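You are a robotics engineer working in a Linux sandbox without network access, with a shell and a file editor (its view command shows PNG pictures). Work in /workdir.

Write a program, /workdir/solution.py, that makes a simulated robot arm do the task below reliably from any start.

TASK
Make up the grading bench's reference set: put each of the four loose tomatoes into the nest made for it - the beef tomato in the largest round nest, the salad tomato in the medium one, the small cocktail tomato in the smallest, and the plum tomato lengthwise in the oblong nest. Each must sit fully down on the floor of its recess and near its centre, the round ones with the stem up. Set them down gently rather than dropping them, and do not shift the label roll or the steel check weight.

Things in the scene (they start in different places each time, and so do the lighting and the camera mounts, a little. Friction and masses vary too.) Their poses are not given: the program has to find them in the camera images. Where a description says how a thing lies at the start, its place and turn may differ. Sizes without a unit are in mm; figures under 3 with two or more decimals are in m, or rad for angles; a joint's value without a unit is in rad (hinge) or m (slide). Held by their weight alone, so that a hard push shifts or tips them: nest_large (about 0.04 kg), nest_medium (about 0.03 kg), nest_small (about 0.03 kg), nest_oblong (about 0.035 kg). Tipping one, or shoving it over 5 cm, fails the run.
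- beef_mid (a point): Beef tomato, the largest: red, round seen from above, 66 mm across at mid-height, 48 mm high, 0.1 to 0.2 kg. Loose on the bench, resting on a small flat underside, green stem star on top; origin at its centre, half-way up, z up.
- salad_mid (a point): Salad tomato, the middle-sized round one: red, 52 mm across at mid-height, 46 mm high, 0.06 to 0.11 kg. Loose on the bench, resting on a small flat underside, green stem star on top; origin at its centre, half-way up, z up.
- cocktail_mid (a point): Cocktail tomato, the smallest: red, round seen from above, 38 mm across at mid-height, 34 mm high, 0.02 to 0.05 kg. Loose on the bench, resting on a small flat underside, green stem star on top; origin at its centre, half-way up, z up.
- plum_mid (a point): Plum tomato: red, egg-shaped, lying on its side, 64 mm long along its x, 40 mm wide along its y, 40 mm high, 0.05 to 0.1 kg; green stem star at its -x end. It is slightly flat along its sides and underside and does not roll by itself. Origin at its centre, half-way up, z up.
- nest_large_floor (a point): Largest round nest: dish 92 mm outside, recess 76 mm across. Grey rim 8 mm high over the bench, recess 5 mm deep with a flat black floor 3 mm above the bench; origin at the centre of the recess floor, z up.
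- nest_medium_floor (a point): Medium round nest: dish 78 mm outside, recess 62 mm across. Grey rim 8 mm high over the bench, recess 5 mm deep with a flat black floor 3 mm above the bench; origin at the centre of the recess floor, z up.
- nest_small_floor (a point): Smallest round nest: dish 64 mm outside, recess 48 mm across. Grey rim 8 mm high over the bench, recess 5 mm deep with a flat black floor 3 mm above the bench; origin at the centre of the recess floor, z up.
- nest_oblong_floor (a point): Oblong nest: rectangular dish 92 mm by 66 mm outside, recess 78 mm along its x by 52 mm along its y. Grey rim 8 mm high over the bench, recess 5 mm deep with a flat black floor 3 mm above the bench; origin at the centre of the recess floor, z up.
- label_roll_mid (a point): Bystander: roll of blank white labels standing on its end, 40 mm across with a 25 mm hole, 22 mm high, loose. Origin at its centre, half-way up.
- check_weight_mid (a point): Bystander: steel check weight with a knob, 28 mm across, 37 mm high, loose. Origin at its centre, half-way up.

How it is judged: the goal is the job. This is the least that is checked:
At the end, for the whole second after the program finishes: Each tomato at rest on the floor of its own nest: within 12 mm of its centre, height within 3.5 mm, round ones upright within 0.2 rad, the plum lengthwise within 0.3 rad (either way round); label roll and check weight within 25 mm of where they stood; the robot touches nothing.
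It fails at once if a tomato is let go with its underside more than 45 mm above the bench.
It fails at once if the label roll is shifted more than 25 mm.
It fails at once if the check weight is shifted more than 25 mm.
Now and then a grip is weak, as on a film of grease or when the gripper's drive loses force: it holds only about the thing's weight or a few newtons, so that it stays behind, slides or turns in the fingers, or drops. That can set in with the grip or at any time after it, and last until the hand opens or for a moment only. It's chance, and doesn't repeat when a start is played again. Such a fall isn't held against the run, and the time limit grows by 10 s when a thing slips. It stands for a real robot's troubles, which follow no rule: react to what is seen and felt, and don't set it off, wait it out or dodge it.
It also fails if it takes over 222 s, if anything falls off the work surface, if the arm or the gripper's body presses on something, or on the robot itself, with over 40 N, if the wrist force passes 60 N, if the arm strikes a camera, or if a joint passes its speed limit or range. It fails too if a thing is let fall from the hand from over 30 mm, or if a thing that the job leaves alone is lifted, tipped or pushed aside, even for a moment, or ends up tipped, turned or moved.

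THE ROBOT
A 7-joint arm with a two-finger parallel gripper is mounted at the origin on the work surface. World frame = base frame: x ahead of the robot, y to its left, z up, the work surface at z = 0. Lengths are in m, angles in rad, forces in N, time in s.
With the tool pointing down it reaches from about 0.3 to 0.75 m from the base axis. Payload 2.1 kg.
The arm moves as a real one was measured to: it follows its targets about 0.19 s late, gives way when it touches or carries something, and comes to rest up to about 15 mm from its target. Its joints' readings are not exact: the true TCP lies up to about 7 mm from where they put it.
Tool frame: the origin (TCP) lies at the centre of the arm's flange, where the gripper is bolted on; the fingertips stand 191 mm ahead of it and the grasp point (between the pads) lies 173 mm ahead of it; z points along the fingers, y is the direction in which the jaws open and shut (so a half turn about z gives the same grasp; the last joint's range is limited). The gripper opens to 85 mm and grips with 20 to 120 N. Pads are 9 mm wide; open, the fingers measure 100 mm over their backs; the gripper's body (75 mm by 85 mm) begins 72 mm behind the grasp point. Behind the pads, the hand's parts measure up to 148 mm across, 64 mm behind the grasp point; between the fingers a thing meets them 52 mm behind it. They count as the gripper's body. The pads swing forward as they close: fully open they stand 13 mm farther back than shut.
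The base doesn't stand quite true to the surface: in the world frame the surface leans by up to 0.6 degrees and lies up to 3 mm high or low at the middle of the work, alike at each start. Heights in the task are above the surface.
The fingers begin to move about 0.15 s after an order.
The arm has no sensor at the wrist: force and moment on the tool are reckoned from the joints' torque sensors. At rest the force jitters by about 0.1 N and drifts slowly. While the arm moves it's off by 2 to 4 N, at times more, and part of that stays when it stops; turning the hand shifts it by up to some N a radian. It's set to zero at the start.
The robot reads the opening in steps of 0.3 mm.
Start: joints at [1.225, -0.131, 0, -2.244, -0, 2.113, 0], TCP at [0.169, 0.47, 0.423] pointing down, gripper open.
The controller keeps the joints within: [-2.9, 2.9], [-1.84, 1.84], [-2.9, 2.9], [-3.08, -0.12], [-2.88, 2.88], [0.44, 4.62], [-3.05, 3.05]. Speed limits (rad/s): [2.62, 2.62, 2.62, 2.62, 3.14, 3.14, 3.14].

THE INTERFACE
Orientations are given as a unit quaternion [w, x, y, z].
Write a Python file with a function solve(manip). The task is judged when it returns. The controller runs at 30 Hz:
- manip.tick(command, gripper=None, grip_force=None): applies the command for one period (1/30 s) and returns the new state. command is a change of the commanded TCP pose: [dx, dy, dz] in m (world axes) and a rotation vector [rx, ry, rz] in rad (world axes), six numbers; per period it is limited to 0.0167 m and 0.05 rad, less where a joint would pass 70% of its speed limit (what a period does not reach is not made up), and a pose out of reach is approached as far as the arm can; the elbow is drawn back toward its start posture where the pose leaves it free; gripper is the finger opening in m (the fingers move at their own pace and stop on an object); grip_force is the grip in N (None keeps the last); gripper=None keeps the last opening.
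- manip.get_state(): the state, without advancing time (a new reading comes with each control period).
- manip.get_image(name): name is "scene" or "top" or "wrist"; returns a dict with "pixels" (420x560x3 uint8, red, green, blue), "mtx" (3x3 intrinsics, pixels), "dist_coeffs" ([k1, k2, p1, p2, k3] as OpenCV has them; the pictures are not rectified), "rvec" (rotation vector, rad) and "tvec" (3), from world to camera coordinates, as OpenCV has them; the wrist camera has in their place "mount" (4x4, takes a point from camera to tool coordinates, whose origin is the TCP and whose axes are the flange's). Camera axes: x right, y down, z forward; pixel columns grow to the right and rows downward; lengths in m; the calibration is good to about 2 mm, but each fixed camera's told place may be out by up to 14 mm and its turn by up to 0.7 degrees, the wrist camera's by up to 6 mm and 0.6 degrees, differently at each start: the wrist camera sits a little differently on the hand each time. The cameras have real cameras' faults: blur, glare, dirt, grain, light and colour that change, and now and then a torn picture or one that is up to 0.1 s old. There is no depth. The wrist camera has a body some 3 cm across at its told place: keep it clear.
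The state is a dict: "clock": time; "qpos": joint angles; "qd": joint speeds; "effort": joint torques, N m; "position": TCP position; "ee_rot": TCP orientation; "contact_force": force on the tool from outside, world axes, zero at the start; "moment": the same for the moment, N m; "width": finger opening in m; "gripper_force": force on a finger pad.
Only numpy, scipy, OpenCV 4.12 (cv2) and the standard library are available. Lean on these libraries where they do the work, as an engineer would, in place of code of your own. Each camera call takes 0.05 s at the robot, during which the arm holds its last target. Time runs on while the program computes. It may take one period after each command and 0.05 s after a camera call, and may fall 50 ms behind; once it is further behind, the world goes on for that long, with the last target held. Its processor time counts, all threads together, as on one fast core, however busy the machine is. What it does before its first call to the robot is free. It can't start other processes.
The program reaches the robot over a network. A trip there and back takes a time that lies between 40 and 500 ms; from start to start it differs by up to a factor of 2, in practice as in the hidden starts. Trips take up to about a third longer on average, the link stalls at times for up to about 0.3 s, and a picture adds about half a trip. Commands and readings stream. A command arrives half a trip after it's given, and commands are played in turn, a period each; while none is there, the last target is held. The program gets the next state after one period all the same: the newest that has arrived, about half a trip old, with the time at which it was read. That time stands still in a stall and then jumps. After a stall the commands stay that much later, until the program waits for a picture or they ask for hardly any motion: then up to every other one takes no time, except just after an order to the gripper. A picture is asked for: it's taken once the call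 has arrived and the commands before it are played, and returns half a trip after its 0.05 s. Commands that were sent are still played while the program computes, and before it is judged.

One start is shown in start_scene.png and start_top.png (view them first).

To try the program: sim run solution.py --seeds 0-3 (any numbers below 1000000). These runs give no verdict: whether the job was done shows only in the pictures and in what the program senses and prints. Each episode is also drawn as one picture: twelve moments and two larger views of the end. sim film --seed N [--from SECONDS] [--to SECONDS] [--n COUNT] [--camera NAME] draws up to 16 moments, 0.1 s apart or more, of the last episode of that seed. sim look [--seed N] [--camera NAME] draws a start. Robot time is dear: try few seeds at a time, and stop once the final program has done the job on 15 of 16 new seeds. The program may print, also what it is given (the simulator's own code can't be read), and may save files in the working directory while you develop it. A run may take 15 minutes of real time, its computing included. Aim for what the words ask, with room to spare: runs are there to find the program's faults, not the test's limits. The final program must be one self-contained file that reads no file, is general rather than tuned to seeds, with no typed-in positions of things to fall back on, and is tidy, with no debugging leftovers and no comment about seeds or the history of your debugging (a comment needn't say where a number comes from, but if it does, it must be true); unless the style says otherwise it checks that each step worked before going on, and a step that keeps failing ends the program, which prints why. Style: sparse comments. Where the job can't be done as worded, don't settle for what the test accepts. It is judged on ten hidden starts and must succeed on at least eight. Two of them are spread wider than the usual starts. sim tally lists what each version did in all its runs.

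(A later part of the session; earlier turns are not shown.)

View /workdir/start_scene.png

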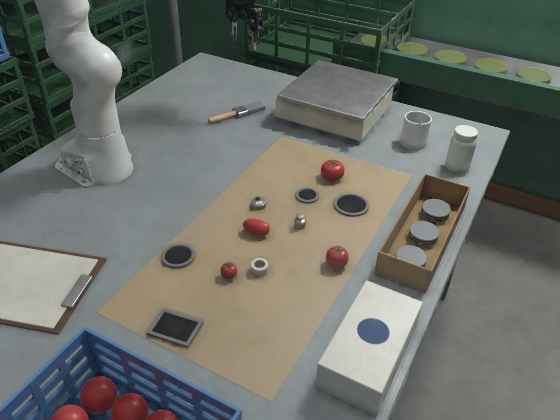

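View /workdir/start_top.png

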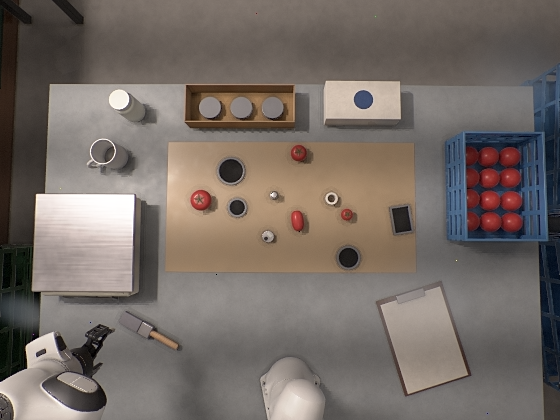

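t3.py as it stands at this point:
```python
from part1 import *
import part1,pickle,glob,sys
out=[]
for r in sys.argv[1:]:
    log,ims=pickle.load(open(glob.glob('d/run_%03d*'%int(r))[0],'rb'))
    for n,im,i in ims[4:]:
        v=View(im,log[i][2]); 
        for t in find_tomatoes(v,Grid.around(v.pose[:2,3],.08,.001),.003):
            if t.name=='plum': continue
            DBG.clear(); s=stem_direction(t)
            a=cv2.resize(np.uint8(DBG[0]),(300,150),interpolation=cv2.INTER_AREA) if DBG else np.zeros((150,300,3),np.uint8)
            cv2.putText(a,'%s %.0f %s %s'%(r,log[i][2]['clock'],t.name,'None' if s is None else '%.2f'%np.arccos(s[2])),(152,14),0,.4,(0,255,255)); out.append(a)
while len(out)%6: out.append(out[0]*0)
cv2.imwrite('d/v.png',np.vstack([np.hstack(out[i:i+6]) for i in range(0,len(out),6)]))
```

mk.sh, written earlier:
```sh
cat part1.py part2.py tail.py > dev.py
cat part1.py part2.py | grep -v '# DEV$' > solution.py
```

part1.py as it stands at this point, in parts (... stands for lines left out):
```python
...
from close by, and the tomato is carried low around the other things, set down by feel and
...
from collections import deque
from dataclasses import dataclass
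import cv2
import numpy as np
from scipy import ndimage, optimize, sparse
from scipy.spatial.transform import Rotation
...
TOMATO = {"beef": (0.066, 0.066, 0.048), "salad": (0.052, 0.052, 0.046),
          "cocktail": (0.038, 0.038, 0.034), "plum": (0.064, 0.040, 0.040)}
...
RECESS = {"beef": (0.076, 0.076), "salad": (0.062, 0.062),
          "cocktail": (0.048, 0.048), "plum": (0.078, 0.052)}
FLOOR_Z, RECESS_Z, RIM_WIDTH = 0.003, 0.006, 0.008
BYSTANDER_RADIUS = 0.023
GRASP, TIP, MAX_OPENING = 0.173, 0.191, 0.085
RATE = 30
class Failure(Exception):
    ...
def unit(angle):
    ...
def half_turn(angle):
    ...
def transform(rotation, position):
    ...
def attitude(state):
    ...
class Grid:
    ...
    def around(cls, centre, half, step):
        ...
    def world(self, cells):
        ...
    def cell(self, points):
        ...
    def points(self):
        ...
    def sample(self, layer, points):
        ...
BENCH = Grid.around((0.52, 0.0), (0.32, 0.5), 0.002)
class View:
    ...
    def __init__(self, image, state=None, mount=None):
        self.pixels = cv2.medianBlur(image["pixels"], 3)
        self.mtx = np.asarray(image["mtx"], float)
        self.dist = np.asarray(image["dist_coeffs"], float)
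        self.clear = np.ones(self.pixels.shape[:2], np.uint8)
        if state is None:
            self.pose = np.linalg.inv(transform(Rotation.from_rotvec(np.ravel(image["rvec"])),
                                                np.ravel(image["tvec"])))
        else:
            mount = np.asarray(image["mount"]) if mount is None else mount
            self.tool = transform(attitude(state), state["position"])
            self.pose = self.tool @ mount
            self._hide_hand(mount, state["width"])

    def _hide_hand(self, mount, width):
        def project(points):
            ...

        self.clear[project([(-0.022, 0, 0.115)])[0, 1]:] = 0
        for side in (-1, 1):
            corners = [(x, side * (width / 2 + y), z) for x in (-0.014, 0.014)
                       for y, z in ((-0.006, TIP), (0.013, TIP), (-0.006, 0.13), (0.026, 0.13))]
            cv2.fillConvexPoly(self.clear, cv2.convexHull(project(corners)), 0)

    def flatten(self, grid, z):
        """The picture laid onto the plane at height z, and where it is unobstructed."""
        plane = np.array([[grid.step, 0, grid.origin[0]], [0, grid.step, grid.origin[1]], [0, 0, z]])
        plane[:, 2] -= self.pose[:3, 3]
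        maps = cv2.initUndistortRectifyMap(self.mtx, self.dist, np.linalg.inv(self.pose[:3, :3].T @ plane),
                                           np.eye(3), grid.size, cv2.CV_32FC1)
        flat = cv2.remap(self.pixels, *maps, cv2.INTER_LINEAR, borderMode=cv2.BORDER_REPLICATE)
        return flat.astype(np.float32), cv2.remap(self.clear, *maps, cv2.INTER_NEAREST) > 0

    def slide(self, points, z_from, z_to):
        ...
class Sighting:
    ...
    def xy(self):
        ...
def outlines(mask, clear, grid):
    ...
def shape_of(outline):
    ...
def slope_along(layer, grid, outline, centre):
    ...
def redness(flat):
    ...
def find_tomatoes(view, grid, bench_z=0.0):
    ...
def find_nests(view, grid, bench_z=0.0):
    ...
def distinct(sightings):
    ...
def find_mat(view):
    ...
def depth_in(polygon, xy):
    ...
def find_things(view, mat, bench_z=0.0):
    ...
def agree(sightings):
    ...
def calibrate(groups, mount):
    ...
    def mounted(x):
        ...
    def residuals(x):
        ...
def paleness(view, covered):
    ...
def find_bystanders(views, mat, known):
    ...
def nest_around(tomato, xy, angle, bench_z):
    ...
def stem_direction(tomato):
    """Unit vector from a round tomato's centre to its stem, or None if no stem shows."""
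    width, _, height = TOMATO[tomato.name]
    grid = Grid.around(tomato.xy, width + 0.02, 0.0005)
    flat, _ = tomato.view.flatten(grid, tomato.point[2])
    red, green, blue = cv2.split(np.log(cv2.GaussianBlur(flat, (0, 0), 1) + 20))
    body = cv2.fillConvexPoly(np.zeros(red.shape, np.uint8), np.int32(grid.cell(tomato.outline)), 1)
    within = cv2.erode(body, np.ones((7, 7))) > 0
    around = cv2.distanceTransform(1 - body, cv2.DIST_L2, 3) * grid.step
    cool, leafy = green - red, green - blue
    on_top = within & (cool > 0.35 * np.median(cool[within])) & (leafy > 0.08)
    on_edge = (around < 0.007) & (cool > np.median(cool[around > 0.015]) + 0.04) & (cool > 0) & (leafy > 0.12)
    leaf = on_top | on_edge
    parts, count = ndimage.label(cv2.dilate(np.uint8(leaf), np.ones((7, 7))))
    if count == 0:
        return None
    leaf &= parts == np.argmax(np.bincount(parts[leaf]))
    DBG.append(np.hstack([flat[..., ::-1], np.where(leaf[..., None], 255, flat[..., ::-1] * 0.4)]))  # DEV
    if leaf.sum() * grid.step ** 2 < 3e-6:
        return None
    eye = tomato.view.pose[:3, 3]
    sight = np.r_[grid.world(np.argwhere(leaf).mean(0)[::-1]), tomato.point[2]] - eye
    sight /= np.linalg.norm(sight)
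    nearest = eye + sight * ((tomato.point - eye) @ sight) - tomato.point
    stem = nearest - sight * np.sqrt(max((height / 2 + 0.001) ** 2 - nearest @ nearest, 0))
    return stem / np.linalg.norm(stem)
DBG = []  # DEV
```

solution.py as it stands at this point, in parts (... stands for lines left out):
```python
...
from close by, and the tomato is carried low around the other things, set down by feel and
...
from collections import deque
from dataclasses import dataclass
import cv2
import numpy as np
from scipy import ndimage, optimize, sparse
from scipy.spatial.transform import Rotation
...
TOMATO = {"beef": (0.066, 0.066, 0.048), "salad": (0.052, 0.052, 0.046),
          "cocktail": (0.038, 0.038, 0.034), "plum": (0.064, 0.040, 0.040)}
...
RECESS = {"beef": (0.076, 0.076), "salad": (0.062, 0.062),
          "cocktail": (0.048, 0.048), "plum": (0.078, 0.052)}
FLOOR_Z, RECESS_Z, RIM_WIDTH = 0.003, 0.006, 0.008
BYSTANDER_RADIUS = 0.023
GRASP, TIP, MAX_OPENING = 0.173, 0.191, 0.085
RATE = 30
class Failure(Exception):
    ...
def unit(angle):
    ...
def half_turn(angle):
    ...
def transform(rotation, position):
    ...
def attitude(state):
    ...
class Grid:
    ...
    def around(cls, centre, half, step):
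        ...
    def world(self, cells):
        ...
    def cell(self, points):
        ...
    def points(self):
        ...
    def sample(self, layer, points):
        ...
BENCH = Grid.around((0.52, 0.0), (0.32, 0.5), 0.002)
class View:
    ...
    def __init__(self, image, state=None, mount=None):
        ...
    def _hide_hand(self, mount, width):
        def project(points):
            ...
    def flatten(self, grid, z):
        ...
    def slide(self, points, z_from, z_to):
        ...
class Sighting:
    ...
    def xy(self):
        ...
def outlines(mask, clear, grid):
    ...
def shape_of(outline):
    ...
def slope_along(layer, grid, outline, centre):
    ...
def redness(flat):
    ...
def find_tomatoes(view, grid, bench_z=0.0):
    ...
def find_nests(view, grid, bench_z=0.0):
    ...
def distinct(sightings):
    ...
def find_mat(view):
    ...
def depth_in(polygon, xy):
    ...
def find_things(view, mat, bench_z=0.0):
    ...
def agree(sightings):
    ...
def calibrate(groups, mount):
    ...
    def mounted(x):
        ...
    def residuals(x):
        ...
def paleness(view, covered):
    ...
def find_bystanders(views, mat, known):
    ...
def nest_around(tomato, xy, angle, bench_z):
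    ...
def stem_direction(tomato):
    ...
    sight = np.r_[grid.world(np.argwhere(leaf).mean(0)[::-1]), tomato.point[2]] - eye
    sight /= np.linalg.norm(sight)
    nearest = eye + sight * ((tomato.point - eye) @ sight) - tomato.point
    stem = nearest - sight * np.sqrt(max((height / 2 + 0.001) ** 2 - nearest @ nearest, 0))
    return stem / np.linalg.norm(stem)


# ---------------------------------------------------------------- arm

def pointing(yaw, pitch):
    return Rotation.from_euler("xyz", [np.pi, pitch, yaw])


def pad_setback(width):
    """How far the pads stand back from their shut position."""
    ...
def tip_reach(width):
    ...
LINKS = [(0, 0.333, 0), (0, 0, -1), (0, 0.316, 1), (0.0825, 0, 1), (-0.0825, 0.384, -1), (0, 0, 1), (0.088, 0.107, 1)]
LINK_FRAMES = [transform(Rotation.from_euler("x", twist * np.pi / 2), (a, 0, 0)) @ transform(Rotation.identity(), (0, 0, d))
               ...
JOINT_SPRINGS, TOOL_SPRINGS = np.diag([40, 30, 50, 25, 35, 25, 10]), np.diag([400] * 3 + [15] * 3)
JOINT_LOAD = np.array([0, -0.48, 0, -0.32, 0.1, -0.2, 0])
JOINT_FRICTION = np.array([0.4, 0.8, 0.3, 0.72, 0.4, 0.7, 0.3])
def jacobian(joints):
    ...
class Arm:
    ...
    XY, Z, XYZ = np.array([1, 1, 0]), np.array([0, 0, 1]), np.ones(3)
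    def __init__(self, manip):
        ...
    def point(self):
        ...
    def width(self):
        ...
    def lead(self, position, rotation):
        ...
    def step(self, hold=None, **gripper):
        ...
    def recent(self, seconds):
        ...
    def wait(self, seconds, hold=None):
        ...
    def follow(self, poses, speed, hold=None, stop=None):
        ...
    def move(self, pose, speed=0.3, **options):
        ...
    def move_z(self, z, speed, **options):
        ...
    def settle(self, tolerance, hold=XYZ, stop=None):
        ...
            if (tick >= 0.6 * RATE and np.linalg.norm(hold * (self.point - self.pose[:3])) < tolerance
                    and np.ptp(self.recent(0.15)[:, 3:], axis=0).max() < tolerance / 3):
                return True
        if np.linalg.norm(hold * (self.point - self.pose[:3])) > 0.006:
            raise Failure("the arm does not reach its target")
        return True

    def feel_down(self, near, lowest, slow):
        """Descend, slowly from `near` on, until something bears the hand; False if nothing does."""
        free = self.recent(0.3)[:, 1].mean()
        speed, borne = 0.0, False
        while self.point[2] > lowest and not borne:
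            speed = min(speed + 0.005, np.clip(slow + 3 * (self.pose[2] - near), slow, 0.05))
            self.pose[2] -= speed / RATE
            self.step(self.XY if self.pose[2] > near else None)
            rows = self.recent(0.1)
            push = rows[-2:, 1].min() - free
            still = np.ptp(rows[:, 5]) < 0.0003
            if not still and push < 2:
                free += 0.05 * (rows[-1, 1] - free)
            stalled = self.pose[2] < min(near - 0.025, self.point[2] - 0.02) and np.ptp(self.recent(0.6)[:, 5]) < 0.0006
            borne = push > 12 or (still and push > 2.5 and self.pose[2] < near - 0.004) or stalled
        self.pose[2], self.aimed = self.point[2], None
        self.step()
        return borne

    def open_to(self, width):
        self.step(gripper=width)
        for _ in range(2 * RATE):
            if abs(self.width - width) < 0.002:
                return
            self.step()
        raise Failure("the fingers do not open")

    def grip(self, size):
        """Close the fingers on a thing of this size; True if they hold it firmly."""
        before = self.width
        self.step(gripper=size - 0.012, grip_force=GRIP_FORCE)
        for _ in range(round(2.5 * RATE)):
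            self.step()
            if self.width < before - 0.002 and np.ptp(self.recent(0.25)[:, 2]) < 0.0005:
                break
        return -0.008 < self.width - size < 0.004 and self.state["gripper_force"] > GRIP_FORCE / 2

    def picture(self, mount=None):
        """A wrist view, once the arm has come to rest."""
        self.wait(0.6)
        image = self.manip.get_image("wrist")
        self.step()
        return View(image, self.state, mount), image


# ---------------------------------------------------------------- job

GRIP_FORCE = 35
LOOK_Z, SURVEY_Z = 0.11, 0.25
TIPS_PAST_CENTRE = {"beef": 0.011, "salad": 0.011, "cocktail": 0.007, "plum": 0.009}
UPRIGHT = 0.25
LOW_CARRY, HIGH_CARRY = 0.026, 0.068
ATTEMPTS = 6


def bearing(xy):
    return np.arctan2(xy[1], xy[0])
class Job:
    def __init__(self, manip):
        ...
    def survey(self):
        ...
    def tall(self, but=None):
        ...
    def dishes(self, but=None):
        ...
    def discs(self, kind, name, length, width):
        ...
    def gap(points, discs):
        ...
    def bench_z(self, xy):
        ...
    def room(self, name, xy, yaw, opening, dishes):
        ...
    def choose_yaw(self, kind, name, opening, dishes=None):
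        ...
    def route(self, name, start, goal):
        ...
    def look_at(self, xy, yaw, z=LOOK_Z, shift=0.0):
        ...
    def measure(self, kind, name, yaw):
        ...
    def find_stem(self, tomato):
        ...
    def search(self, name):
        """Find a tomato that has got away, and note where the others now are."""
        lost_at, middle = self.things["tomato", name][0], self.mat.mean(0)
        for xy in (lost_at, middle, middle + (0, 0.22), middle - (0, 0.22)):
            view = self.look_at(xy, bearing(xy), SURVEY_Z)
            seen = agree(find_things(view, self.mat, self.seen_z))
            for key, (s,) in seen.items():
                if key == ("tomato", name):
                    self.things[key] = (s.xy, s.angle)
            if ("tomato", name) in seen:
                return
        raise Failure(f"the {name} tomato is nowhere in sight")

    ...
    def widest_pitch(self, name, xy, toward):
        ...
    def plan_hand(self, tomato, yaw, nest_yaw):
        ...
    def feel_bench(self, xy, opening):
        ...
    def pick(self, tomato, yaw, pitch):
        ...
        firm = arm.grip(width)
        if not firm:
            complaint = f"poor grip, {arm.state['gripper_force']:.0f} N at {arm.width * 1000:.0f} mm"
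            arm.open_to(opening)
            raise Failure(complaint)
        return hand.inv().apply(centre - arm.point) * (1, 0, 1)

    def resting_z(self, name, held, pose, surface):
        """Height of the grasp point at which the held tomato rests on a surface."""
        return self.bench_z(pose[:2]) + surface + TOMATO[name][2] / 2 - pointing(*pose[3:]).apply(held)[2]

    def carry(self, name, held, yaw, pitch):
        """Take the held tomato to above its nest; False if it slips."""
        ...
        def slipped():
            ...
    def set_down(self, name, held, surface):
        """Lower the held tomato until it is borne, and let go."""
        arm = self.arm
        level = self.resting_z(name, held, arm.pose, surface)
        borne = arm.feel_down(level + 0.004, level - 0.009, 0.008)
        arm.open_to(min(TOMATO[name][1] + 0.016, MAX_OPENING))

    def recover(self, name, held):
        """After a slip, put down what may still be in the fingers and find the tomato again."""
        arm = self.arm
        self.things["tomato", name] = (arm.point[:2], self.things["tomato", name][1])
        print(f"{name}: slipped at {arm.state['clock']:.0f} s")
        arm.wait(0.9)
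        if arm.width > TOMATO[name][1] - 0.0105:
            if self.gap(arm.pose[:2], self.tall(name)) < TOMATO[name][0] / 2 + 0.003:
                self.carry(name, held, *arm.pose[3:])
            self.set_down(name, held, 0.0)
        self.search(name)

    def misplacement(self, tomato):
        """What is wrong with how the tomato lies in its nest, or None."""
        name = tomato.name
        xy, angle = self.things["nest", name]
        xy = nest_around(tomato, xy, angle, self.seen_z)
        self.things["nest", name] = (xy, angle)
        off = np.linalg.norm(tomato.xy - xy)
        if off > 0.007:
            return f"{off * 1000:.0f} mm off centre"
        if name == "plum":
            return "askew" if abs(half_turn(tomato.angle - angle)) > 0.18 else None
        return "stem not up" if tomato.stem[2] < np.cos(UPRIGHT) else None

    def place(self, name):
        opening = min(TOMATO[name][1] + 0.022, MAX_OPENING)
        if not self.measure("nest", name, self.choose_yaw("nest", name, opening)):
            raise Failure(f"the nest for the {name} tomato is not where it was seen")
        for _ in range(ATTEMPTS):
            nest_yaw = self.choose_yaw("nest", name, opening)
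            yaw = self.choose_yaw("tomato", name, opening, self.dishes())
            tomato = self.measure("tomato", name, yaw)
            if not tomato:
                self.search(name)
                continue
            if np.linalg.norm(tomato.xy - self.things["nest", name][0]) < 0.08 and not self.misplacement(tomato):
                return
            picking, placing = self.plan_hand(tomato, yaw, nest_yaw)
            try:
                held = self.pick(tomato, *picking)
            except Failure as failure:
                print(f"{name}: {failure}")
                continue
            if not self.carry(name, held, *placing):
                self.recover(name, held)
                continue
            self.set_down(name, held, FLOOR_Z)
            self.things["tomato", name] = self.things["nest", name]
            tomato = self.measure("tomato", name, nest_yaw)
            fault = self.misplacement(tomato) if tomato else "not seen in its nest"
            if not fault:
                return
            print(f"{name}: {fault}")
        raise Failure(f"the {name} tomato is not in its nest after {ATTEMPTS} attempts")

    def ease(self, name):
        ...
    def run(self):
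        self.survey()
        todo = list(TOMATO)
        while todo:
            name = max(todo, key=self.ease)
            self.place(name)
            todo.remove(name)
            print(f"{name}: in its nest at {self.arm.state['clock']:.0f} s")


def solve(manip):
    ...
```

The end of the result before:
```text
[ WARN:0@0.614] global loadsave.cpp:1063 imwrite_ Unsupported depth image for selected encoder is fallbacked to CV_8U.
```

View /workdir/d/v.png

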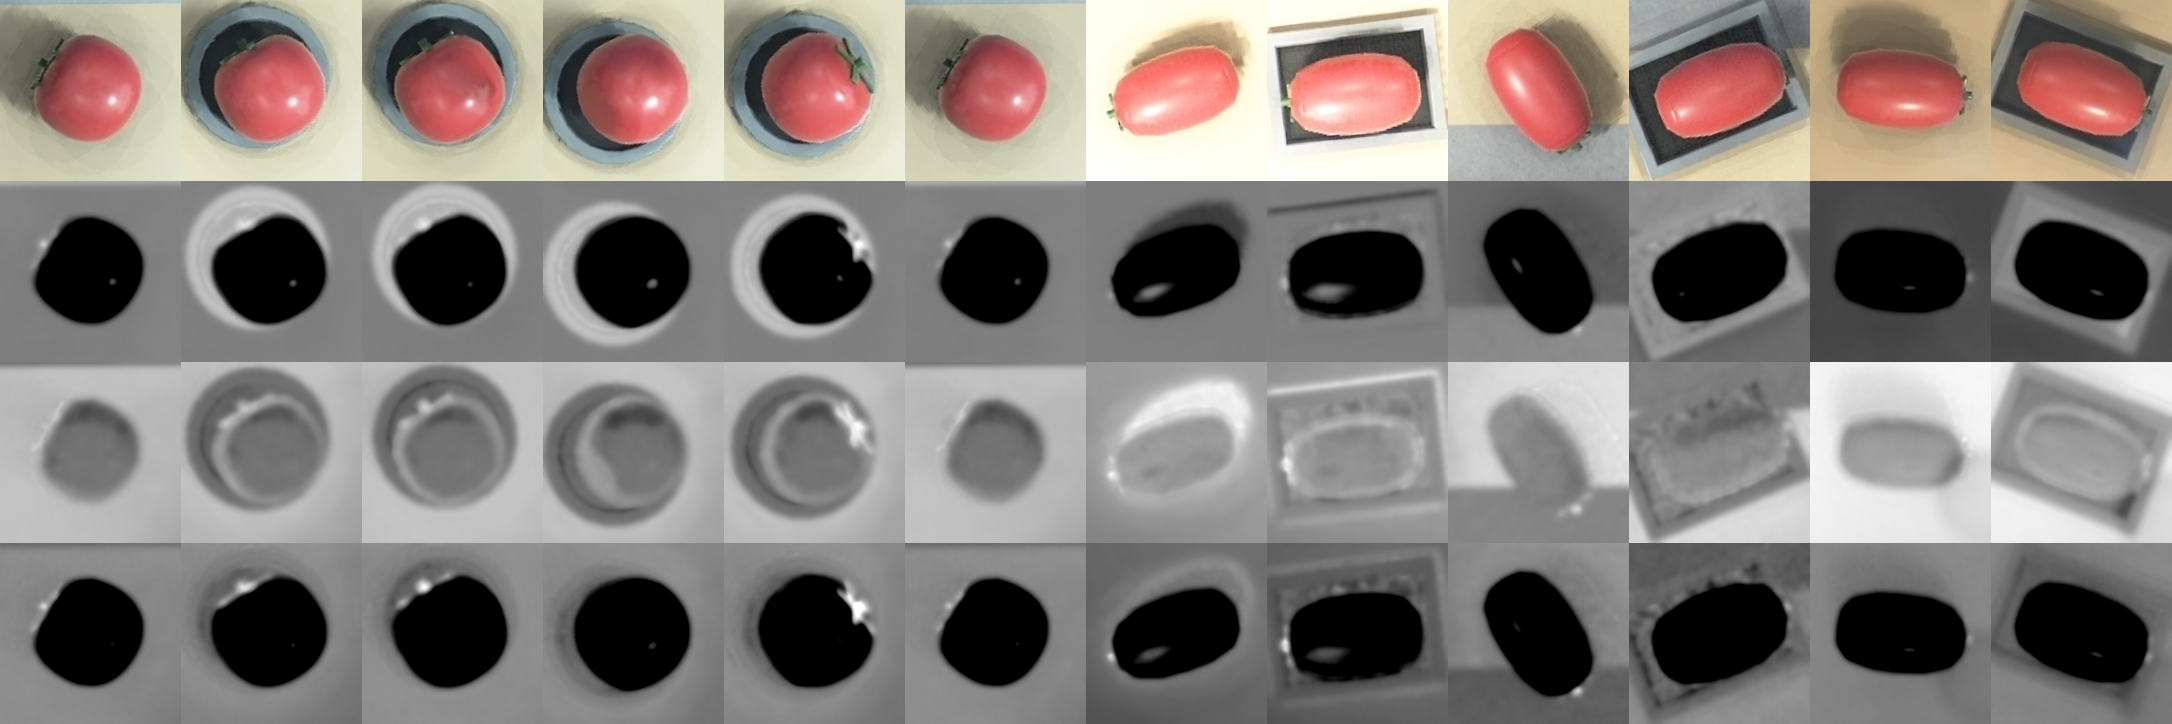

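```bash
cd /workdir; python3 - <<'E'
s=open('part1.py').read()
s=s.replace('''        self.pixels = cv2.medianBlur(image["pixels"], 3)
''','''        self.raw = image["pixels"]
        self.pixels = cv2.medianBlur(self.raw, 3)
''').replace("def flatten(self, grid, z):","def flatten(self, grid, z, raw=False):").replace("cv2.remap(self.pixels, *maps, cv2.INTER_LINEAR, borderMode=cv2.BORDER_REPLICATE)","cv2.remap(self.raw if raw else self.pixels, *maps, cv2.INTER_LINEAR,\n                         borderMode=cv2.BORDER_REPLICATE)")
s=s.replace('''tomato.view.flatten(grid, tomato.point[2])
    red, green, blue = cv2.split(np.log(cv2.GaussianBlur(flat, (0, 0), 1) + 20))''','''tomato.view.flatten(grid, tomato.point[2], raw=True)
    red, green, blue = cv2.split(np.log(cv2.GaussianBlur(flat, (0, 0), 1.5) + 20))''')
s=s.replace("(around < 0.007) & (cool > np.median(cool[around > 0.015]) + 0.04) & (cool > 0) & (leafy > 0.12)","(around < 0.006) & (cool + leafy > max(np.median((cool + leafy)[around > 0.015]), 0.1) + 0.07)")
s=s.replace("grid.step ** 2 < 3e-6","grid.step ** 2 < 2e-6")
open('part1.py','w').write(s)
s=open('part2.py').read()
s=s.replace('''        self.step()
        return View(''','''        self.step()
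        self.resync()
        return View(''')
s=s.replace('''    def picture(self''','''    def resync(self):
        """If the resting arm is far from its pose, commands were cut short: go on from where it is."""
        turn = attitude(self.state) * pointing(*self.pose[3:]).inv()
        if np.linalg.norm(self.point - self.pose[:3]) > 0.02 or turn.magnitude() > 0.07:
            print("  RESYNC", self.point - self.pose[:3], turn.as_rotvec())  # DEV
            self.sent_position, self.sent_rotation = np.array(self.state["position"]), attitude(self.state)
            self.pose[:3], self.aimed = self.point, None

    def picture(self''')
s=s.replace('''            for key, (s,) in seen.items():
                if key == ("tomato", name):
''','''            for key, (s,) in seen.items():
                if key == ("tomato", name) or (np.linalg.norm(s.xy - view.pose[:2, 3]) < 0.2
                                               and 0.007 < np.linalg.norm(s.xy - self.things[key][0]) < 0.08):
                    print("  update", key, np.round((s.xy - self.things[key][0]) * 1e3))  # DEV
''').replace("and note where the others now are.","and note what it has pushed on its way.")
s=s.replace('''        if not self.measure("nest", name, self.choose_yaw("nest", name, opening)):''','''        if self.to_go(name) > 0.07 and not self.measure("nest", name, self.choose_yaw("nest", name, opening)):''')
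s=s.replace('''if np.linalg.norm(tomato.xy - self.things["nest", name][0]) < 0.08 and''','''if self.to_go(name) < 0.08 and''')
s=s.replace('''    def place(self''','''    def to_go(self, name):
        return np.linalg.norm(self.things["tomato", name][0] - self.things["nest", name][0])

    def place(self''')
s=s.replace('''        todo = list(TOMATO)
        while todo:
            name = max(todo, key=self.ease)
            self.place(name)
            todo.remove(name)
''','''        while todo := [name for name in TOMATO if self.to_go(name) > CENTRED]:
            name = max(todo, key=self.ease)
            self.place(name)
''').replace("if off > 0.007:","if off > CENTRED:").replace("UPRIGHT = 0.25","CENTRED, UPRIGHT, LENGTHWISE = 0.007, 0.25, 0.18").replace("> 0.18 else None","> LENGTHWISE else None")
s=s.replace("off = np.linalg.norm(tomato.xy - xy)","off = self.to_go(name)")
s=s.replace("def feel_down(self, near, lowest, slow):","def feel_down(self, near, lowest, slow, stop=None):").replace("while self.point[2] > lowest and not borne:","while self.point[2] > lowest and not borne and not (stop and stop()):").replace("speed, borne = 0.0, False","speed, borne = 0.0, False\n        push = 0  # DEV")
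s=s.replace("borne = arm.feel_down(level + 0.004, level - 0.009, 0.008)","arm.feel_down(level + 0.004, level - 0.009, 0.008, stop=lambda: not self.holding(name))").replace("arm.width * 1e3), borne)","arm.width * 1e3))")
s=s.replace("if arm.width > TOMATO[name][1] - 0.0105:","if self.holding(name):")
s=s.replace('''    def resting_z(self''','''    def holding(self, name):
        return self.arm.width > TOMATO[name][1] - SQUEEZE + 0.0015

    def resting_z(self''').replace("gripper=size - 0.012","gripper=size - SQUEEZE").replace("GRIP_FORCE = 35\n","").replace("def pointing(","GRIP_FORCE, SQUEEZE = 35, 0.012\n\n\ndef pointing(").replace("# ---------------------------------------------------------------- arm\n","# ---------------------------------------------------------------- arm\n")
open('part2.py','w').write(s)
E
python3 t3.py 0 2 3 4 5; sh mk.sh; sim run dev.py --seeds 20-23 | grep -v -e '  touch' -e 'nest again'
```

View /workdir/d/v.png

```text
seed 20: ran (121.11 s, 0.27 s of it while the program computed)
  peaks (forces smoothed over 0.04 s; joint_speed as a share of its limit): {'wrist_N': 11.66, 'joint_speed': 0.48}
  printed:
    CAL [-0.8  0.7  0.3  2.5 -3.4  0.   2.3  1.8 -1.9] rms 0.36 10 [2.1 1.9 1.9 4.7 5.2 1.  3.7 5.9 5.7]
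    BYS [(0.169, [0.518, -0.13]), (0.118, [0.438, 0.11]), (0.077, [0.54, -0.028]), (0.017, [0.588, 0.264])]
      saw nest beef [ 555.2 -243.3] moved [0.4 0.9] scale 1.005 q 0.92 ang 2.14 yaw -0.41 t 14.6 
      saw tomato beef [ 648.4 -171.6] moved [-1.5  2.5] scale 0.993 q 0.29 ang 0.87 yaw -0.26 t 17.2 [-0.03003541  0.00312967  0.99954394]
      bench felt 3.5 expected 2.3
      grip 63.4 err [-1.1  0.4 -0.3] F 39.4 t 25.5
      route 13 gaps [0.078 0.06  0.06 ]
      set down dz -1.0 width 63.4
      saw tomato beef [ 557.4 -241.2] moved [2.2 2.1] scale 1.016 q 0.24 ang -2.94 yaw -0.41 t 37.4 [-0.01605792  0.01461851  0.99976419]
      RESULT beef off 3.0 [2.2 2.1] [-0.01605792  0.01461851  0.99976419]
    beef: in its nest at 37 s
      saw nest cocktail [624.3 -18.5] moved [-2.5  2.6] scale 0.999 q 0.93 ang 2.33 yaw -0.03 t 40.4 
      saw tomato cocktail [ 408.4 -295.7] moved [ 1.3 -2.3] scale 0.950 q 0.30 ang -2.69 yaw -0.62 t 43.8 [-0.04344641  0.00653788  0.99903437]
      bench felt 1.0 expected 3.5
      grip 35.0 err [-0.6 -0.4  0.4] F 35.4 t 51.7
      route 63 gaps [0.104 0.036 0.04 ]
      set down dz -1.2 width 35.6
      saw tomato cocktail [624.5 -21.9] moved [ 0.3 -3.4] scale 0.921 q 0.25 ang -2.68 yaw -0.03 t 66.1 [0.01603599 0.01305399 0.9997862 ]
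      RESULT cocktail off 4.2 [-0.5 -4.1] [0.01603599 0.01305399 0.9997862 ]
    cocktail: in its nest at 66 s
      saw nest plum [443.6 193.5] moved [-5.2  4.2] scale 1.014 q 0.88 ang 3.01 yaw -0.09 t 69.2 
      saw tomato plum [427.5 -94.6] moved [-0. -1.] scale 0.975 q 0.28 ang 2.26 yaw -0.86 t 72.4 [-0.64373588  0.76307619  0.05760946]
      bench felt 0.8 expected 2.0
      grip 38.4 err [-0.3  0.8  1. ] F 35.5 t 81.5
      route 44 gaps [0.039 0.026 0.026]
      set down dz -1.1 width 38.4
      saw tomato plum [445.5 194.7] moved [1.8 1.2] scale 1.073 q 0.23 ang 3.01 yaw -0.13 t 94.5 [-0.99277647  0.1012609   0.06435142]
      RESULT plum off 1.8 [ 1.8 -0.3] ang 0.001
    plum: in its nest at 94 s
      saw nest salad [600.4 311.2] moved [-9.7  3.4] scale 1.006 q 0.94 ang 2.58 yaw 0.47 t 97.4 
      saw tomato salad [564.2 177.7] moved [-5.8  5.1] scale 0.992 q 0.29 ang -2.49 yaw 0.29 t 99.9 [-0.0180311  -0.03378918  0.99926632]
      bench felt 2.2 expected 1.7
      grip 49.5 err [-0.7  0.5 -0.2] F 36.4 t 107.9
      route 18 gaps [0.056 0.056 0.134]
      set down dz 1.1 width 49.5
      saw tomato salad [600.1 309.1] moved [-0.3 -2.1] scale 0.962 q 0.20 ang 0.97 yaw 0.48 t 119.2 [0.0187231  0.0197292  0.99963003]
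      RESULT salad off 3.8 [-1.1 -3.6] [0.0187231  0.0197292  0.99963003]
    salad: in its nest at 119 s
    d/run_007_3085.pk
seed 21: ran (121.01 s, 0.2 s of it while the program computed)
  peaks (forces smoothed over 0.04 s; joint_speed as a share of its limit): {'wrist_N': 8.47, 'joint_speed': 0.47}
  printed:
    CAL [ 1.7 -0.   0.6 -4.9  0.6 -0.   6.4  0.5  5.4] rms 0.62 12 [2.  2.  2.  5.2 5.  1.  4.  5.8 6.3]
    BYS [(0.149, [0.396, -0.216]), (0.105, [0.402, -0.15]), (0.069, [0.564, 0.21]), (0.015, [0.454, -0.304]), (0.009, [0.72, 0.192])]
      saw nest plum [537.1 -23.7] moved [ 0.7 -1.6] scale 1.000 q 0.99 ang 2.85 yaw -0.31 t 14.2 
      saw tomato plum [ 696.5 -169.8] moved [2.1 1.2] scale 0.964 q 0.28 ang 1.61 yaw -1.53 t 17.3 [ 0.02183221 -0.97664597  0.21374285]
      bench felt 4.5 expected 6.4
      grip 38.4 err [-0.2 -0.3 -0.3] F 36.4 t 25.6
      route 21 gaps [0.118 0.052 0.066]
      set down dz -8.9 width 39.8
      saw tomato plum [541.9 -24.9] moved [ 4.7 -1.2] scale 0.968 q 0.22 ang 2.81 yaw -0.30 t 39.2 [ 0.9188855  -0.31741068  0.23430726]
      RESULT plum off 3.7 [ 3.2 -1.9] ang -0.034
    plum: in its nest at 39 s
      saw nest beef [ 536.1 -183.5] moved [ 2.8 -4.4] scale 0.994 q 0.91 ang 0.86 yaw -0.32 t 41.9 
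      saw tomato beef [524.4 137.7] moved [-1.3  1.2] scale 0.982 q 0.28 ang -2.98 yaw 0.43 t 45.1 [-0.01100357 -0.04670928  0.99884792]
      bench felt 1.7 expected 4.5
      grip 63.9 err [-2.   1.   0.1] F 39.3 t 53.2
      route 41 gaps [0.023 0.023 0.078]
      set down dz -2.1 width 63.9
      saw tomato beef [ 537.2 -181.7] moved [1.1 1.9] scale 0.975 q 0.25 ang 2.19 yaw -0.33 t 66.1 [-0.02183686 -0.01226652  0.99968629]
      RESULT beef off 1.2 [0.3 1.1] [-0.02183686 -0.01226652  0.99968629]
    beef: in its nest at 66 s
      saw nest salad [ 443.6 -353.4] moved [ 3.9 -9.6] scale 0.986 q 0.84 ang 2.67 yaw -0.66 t 69.0 
      saw tomato salad [ 606.2 -325.9] moved [ 4.8 -4.3] scale 0.975 q 0.27 ang 2.09 yaw -0.49 t 71.5 [-0.04128739  0.00359549  0.99914084]
      bench felt 3.5 expected 4.1
      grip 49.8 err [-0.2  0.6  0.9] F 36.5 t 81.2
      route 21 gaps [0.098 0.09  0.093]
      set down dz -2.6 width 49.8
      saw tomato salad [ 448.5 -353. ] moved [4.9 0.4] scale 0.962 q 0.28 ang 1.93 yaw -0.67 t 94.0 [-0.04426129 -0.00717836  0.9989942 ]
      RESULT salad off 4.9 [4.9 0.4] [-0.04426129 -0.00717836  0.9989942 ]
    salad: in its nest at 94 s
      saw nest cocktail [701.  129.5] moved [-1.4  3. ] scale 0.998 q 0.98 ang 2.97 yaw 0.18 t 98.1 
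      saw tomato cocktail [643.8  34.3] moved [0.4 1.9] scale 0.951 q 0.29 ang -3.13 yaw 0.05 t 100.6 [-0.00964223 -0.00364757  0.99994686]
      bench felt 3.3 expected 2.8
      grip 35.0 err [-0.5  0.1  0.1] F 35.4 t 108.4
      route 13 gaps [0.066 0.066 0.114]
      set down dz 0.6 width 35.0
      saw tomato cocktail [702.6 127.3] moved [ 1.6 -2.1] scale 0.966 q 0.24 ang 0.80 yaw 0.18 t 119.1 [-0.0354588  -0.01189236  0.99930038]
      RESULT cocktail off 2.3 [ 0.8 -2.1] [-0.0354588  -0.01189236  0.99930038]
    cocktail: in its nest at 119 s
    d/run_008_120.pk
seed 22: ran (138.43 s, 0.27 s of it while the program computed)
  peaks (forces smoothed over 0.04 s; joint_speed as a share of its limit): {'wrist_N': 8.64, 'joint_speed': 0.47}
  printed:
    CAL [-1.3  0.4  0.2 -2.9  0.3 -0.   2.1  0.2  1.7] rms 0.33 9 [2.1 2.  1.9 5.1 5.1 1.  3.7 6.  5.7]
    BYS [(0.164, [0.536, -0.196]), (0.1, [0.488, 0.058]), (0.091, [0.424, 0.264]), (0.022, [0.626, -0.258])]
      saw nest beef [562.9   5.8] moved [ 1.4 -0.4] scale 0.999 q 0.73 ang -3.07 yaw 0.01 t 14.4 
      saw tomato beef [ 575.8 -123. ] moved [2.1 0.5] scale 0.989 q 0.26 ang 1.55 yaw 0.40 t 16.9 [-0.02331355 -0.02417822  0.99943579]
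      bench felt 2.9 expected 2.1
      grip 63.1 err [-1.1  0.2  0.3] F 39.3 t 25.1
      route 17 gaps [0.024 0.024 0.032]
      set down dz 2.4 width 62.8
      saw tomato beef [564.6   4.9] moved [ 1.8 -0.9] scale 0.990 q 0.23 ang 2.01 yaw 0.01 t 36.2 [-0.03855581 -0.02687372  0.99889502]
      RESULT beef off 2.0 [ 1.8 -0.9] [-0.03855581 -0.02687372  0.99889502]
    beef: in its nest at 36 s
      saw nest cocktail [680.9  65.2] moved [0.  1.8] scale 1.010 q 0.78 ang 3.08 yaw 0.09 t 38.7 
      saw tomato cocktail [657.4 189.1] moved [-0.7  2.3] scale 0.968 q 0.26 ang 0.79 yaw 0.28 t 41.4 [-0.03437889 -0.0259766   0.99907122]
      bench felt 3.7 expected 2.9
      grip 35.0 err [-0.6  0.3  0.6] F 36.0 t 49.5
      route 17 gaps [0.068 0.062 0.076]
      set down dz 0.3 width 35.0
      saw tomato cocktail [679.4  67.4] moved [-1.4  2.2] scale 0.968 q 0.26 ang 0.87 yaw 0.10 t 62.6 [-0.06148707 -0.05723102  0.99646573]
      RESULT cocktail off 2.1 [-1.4  1.5] [-0.06148707 -0.05723102  0.99646573]
    cocktail: in its nest at 63 s
      saw nest plum [ 674.1 -197.8] moved [2.8 1.1] scale 1.009 q 0.80 ang 3.04 yaw -0.10 t 65.7 
      saw tomato plum [550.1 145.1] moved [-0.5  1.6] scale 0.980 q 0.27 ang 1.54 yaw 1.55 t 69.2 [-0.01782397 -0.99828731  0.0557203 ]
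      bench felt 2.2 expected 3.6
      grip 38.4 err [-0.4 -0.6  1.1] F 36.2 t 78.9
      route 66 gaps [0.049 0.035 0.079]
      set down dz 0.3 width 38.4
      saw tomato plum [ 675.6 -195.8] moved [1.6 1.9] scale 1.046 q 0.21 ang 3.06 yaw -0.10 t 94.0 [-0.99801326  0.0429722   0.04607527]
      RESULT plum off 3.1 [1.6 2.7] ang 0.013
    plum: in its nest at 94 s
      saw nest salad [ 634.7 -304. ] moved [ 3.8 -1.3] scale 1.018 q 0.75 ang 2.56 yaw -0.45 t 96.6 
      saw tomato salad [ 555.7 -354.6] moved [ 4.2 -1.3] scale 0.985 q 0.26 ang 1.24 yaw -0.40 t 99.1 [-0.05282354 -0.00836183  0.99856885]
      bench felt 3.3 expected 2.9
      grip 49.8 err [-2.   0.7 -0.4] F 36.7 t 108.0
      route 11 gaps [0.108 0.062 0.062]
    salad: slipped at 109 s
      width after slip 40.0 F 0.8 [ 0.554 -0.354  0.06 ]
      update ('tomato', 'salad') [0. 1.]
      saw tomato salad [ 555.5 -353.3] moved [0.6 0.5] scale 0.981 q 0.27 ang 1.75 yaw -0.39 t 116.2 [-0.04727834 -0.01350174  0.9987905 ]
      bench felt 3.1 expected 3.3
      grip 49.5 err [-0.7 -0.2  1.3] F 36.8 t 125.7
      route 11 gaps [0.106 0.063 0.063]
      set down dz -0.4 width 49.5
      saw tomato salad [ 636.3 -303.7] moved [1.7 0.3] scale 0.981 q 0.24 ang 1.95 yaw -0.45 t 136.6 [-0.05633411 -0.01561259  0.9982899 ]
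      RESULT salad off 3.0 [2.4 1.8] [-0.05633411 -0.01561259  0.9982899 ]
    salad: in its nest at 137 s
    d/run_009_1253.pk
seed 23: ran (108.31 s, 0.3 s of it while the program computed)
  peaks (forces smoothed over 0.04 s; joint_speed as a share of its limit): {'wrist_N': 8.29, 'joint_speed': 0.44}
  printed:
    CAL [-2.4  1.7  0.7 -0.3 -1.7  0.   7.7  0.7 -1.3] rms 0.44 9 [2.1 2.  2.  5.2 5.2 1.  4.1 5.9 5.9]
    BYS [(0.114, [0.584, -0.172]), (0.023, [0.56, 0.15])]
      saw nest plum [534.7  42. ] moved [ 0.5 -0.5] scale 0.994 q 0.92 ang -2.71 yaw 0.42 t 13.4 
      saw tomato plum [ 419.  -175.2] moved [ 2.8 -9.8] scale 0.962 q 0.26 ang 2.34 yaw -0.77 t 16.3 [ 0.67218822 -0.69133666  0.26498418]
      bench felt 0.7 expected 7.7
      grip 38.4 err [-1.   0.8 -0.5] F 35.8 t 24.6
      route 28 gaps [0.052 0.038 0.054]
      set down dz 1.0 width 38.6
      saw tomato plum [533.8  39.5] moved [-0.8 -2.5] scale 1.017 q 0.19 ang -2.71 yaw 0.43 t 34.4 [0.88371992 0.40787115 0.22952174]
      RESULT plum off 2.6 [-0.8 -2.5] ang 0.000
    plum: in its nest at 34 s
      saw nest beef [694.  -43.6] moved [1.9 2.3] scale 0.998 q 0.81 ang 2.92 yaw -0.07 t 36.8 
      saw tomato beef [477.5 160.4] moved [-1.6  0.5] scale 0.989 q 0.27 ang -2.81 yaw 0.32 t 39.7 [-0.0125671  -0.03904121  0.99915857]
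      bench felt 1.1 expected 0.7
      grip 63.4 err [-1.8 -0.6 -0.4] F 39.7 t 47.0
      route 56 gaps [0.024 0.016 0.109]
      set down dz 2.8 width 63.4
      saw tomato beef [692.3 -42.6] moved [-1.7  0.9] scale 0.990 q 0.22 ang -2.80 yaw -0.06 t 59.3 [ 0.01275524 -0.01256231  0.99983973]
      RESULT beef off 3.0 [-2.5  1.7] [ 0.01275524 -0.01256231  0.99983973]
    beef: in its nest at 59 s
      saw nest salad [ 679.  -250.1] moved [5.5 0.1] scale 1.019 q 0.76 ang -2.88 yaw -0.36 t 61.8 
      saw tomato salad [ 524.6 -129.6] moved [ 4.6 -5. ] scale 0.986 q 0.26 ang 3.06 yaw -0.24 t 64.2 [-0.01051661 -0.02237028  0.99969444]
      bench felt 2.0 expected 0.8
      grip 49.5 err [-0.5  0.1  0.1] F 37.2 t 71.2
      route 36 gaps [0.021 0.021 0.07 ]
      set down dz 2.5 width 49.5
      saw tomato salad [ 678.7 -249.6] moved [-0.3  0.5] scale 0.965 q 0.19 ang 1.26 yaw -0.35 t 81.4 [-0.03469692 -0.00425428  0.99938883]
      RESULT salad off 1.3 [0.4 1.2] [-0.03469692 -0.00425428  0.99938883]
    salad: in its nest at 81 s
      saw nest cocktail [391.8 325.5] moved [-6.5  2.6] scale 0.995 q 1.00 ang -2.42 yaw 0.68 t 85.4 
      saw tomato cocktail [689.8 219.6] moved [-2.   3.7] scale 0.965 q 0.26 ang -2.90 yaw 0.30 t 88.2 [-0.02724587 -0.08086677  0.99635246]
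      bench felt 3.9 expected 1.2
      grip 35.0 err [-0.1  0.  -0.4] F 36.4 t 95.0
      route 39 gaps [0.102 0.096 0.198]
      set down dz -1.2 width 35.0
      saw tomato cocktail [393.4 324. ] moved [ 1.6 -1.5] scale 0.986 q 0.21 ang 2.01 yaw 0.69 t 106.7 [-0.05597619 -0.03444906  0.99783763]
      RESULT cocktail off 2.2 [ 1.6 -1.5] [-0.05597619 -0.03444906  0.99783763]
    cocktail: in its nest at 107 s
    d/run_006_1708.pk
seed 20 drawn, picture: /workdir/pics/film_34_20.png
seed 21 drawn, picture: /workdir/pics/film_34_21.png
seed 22 drawn, picture: /workdir/pics/film_34_22.png
seed 23 drawn, picture: /workdir/pics/film_34_23.png
4 run
```

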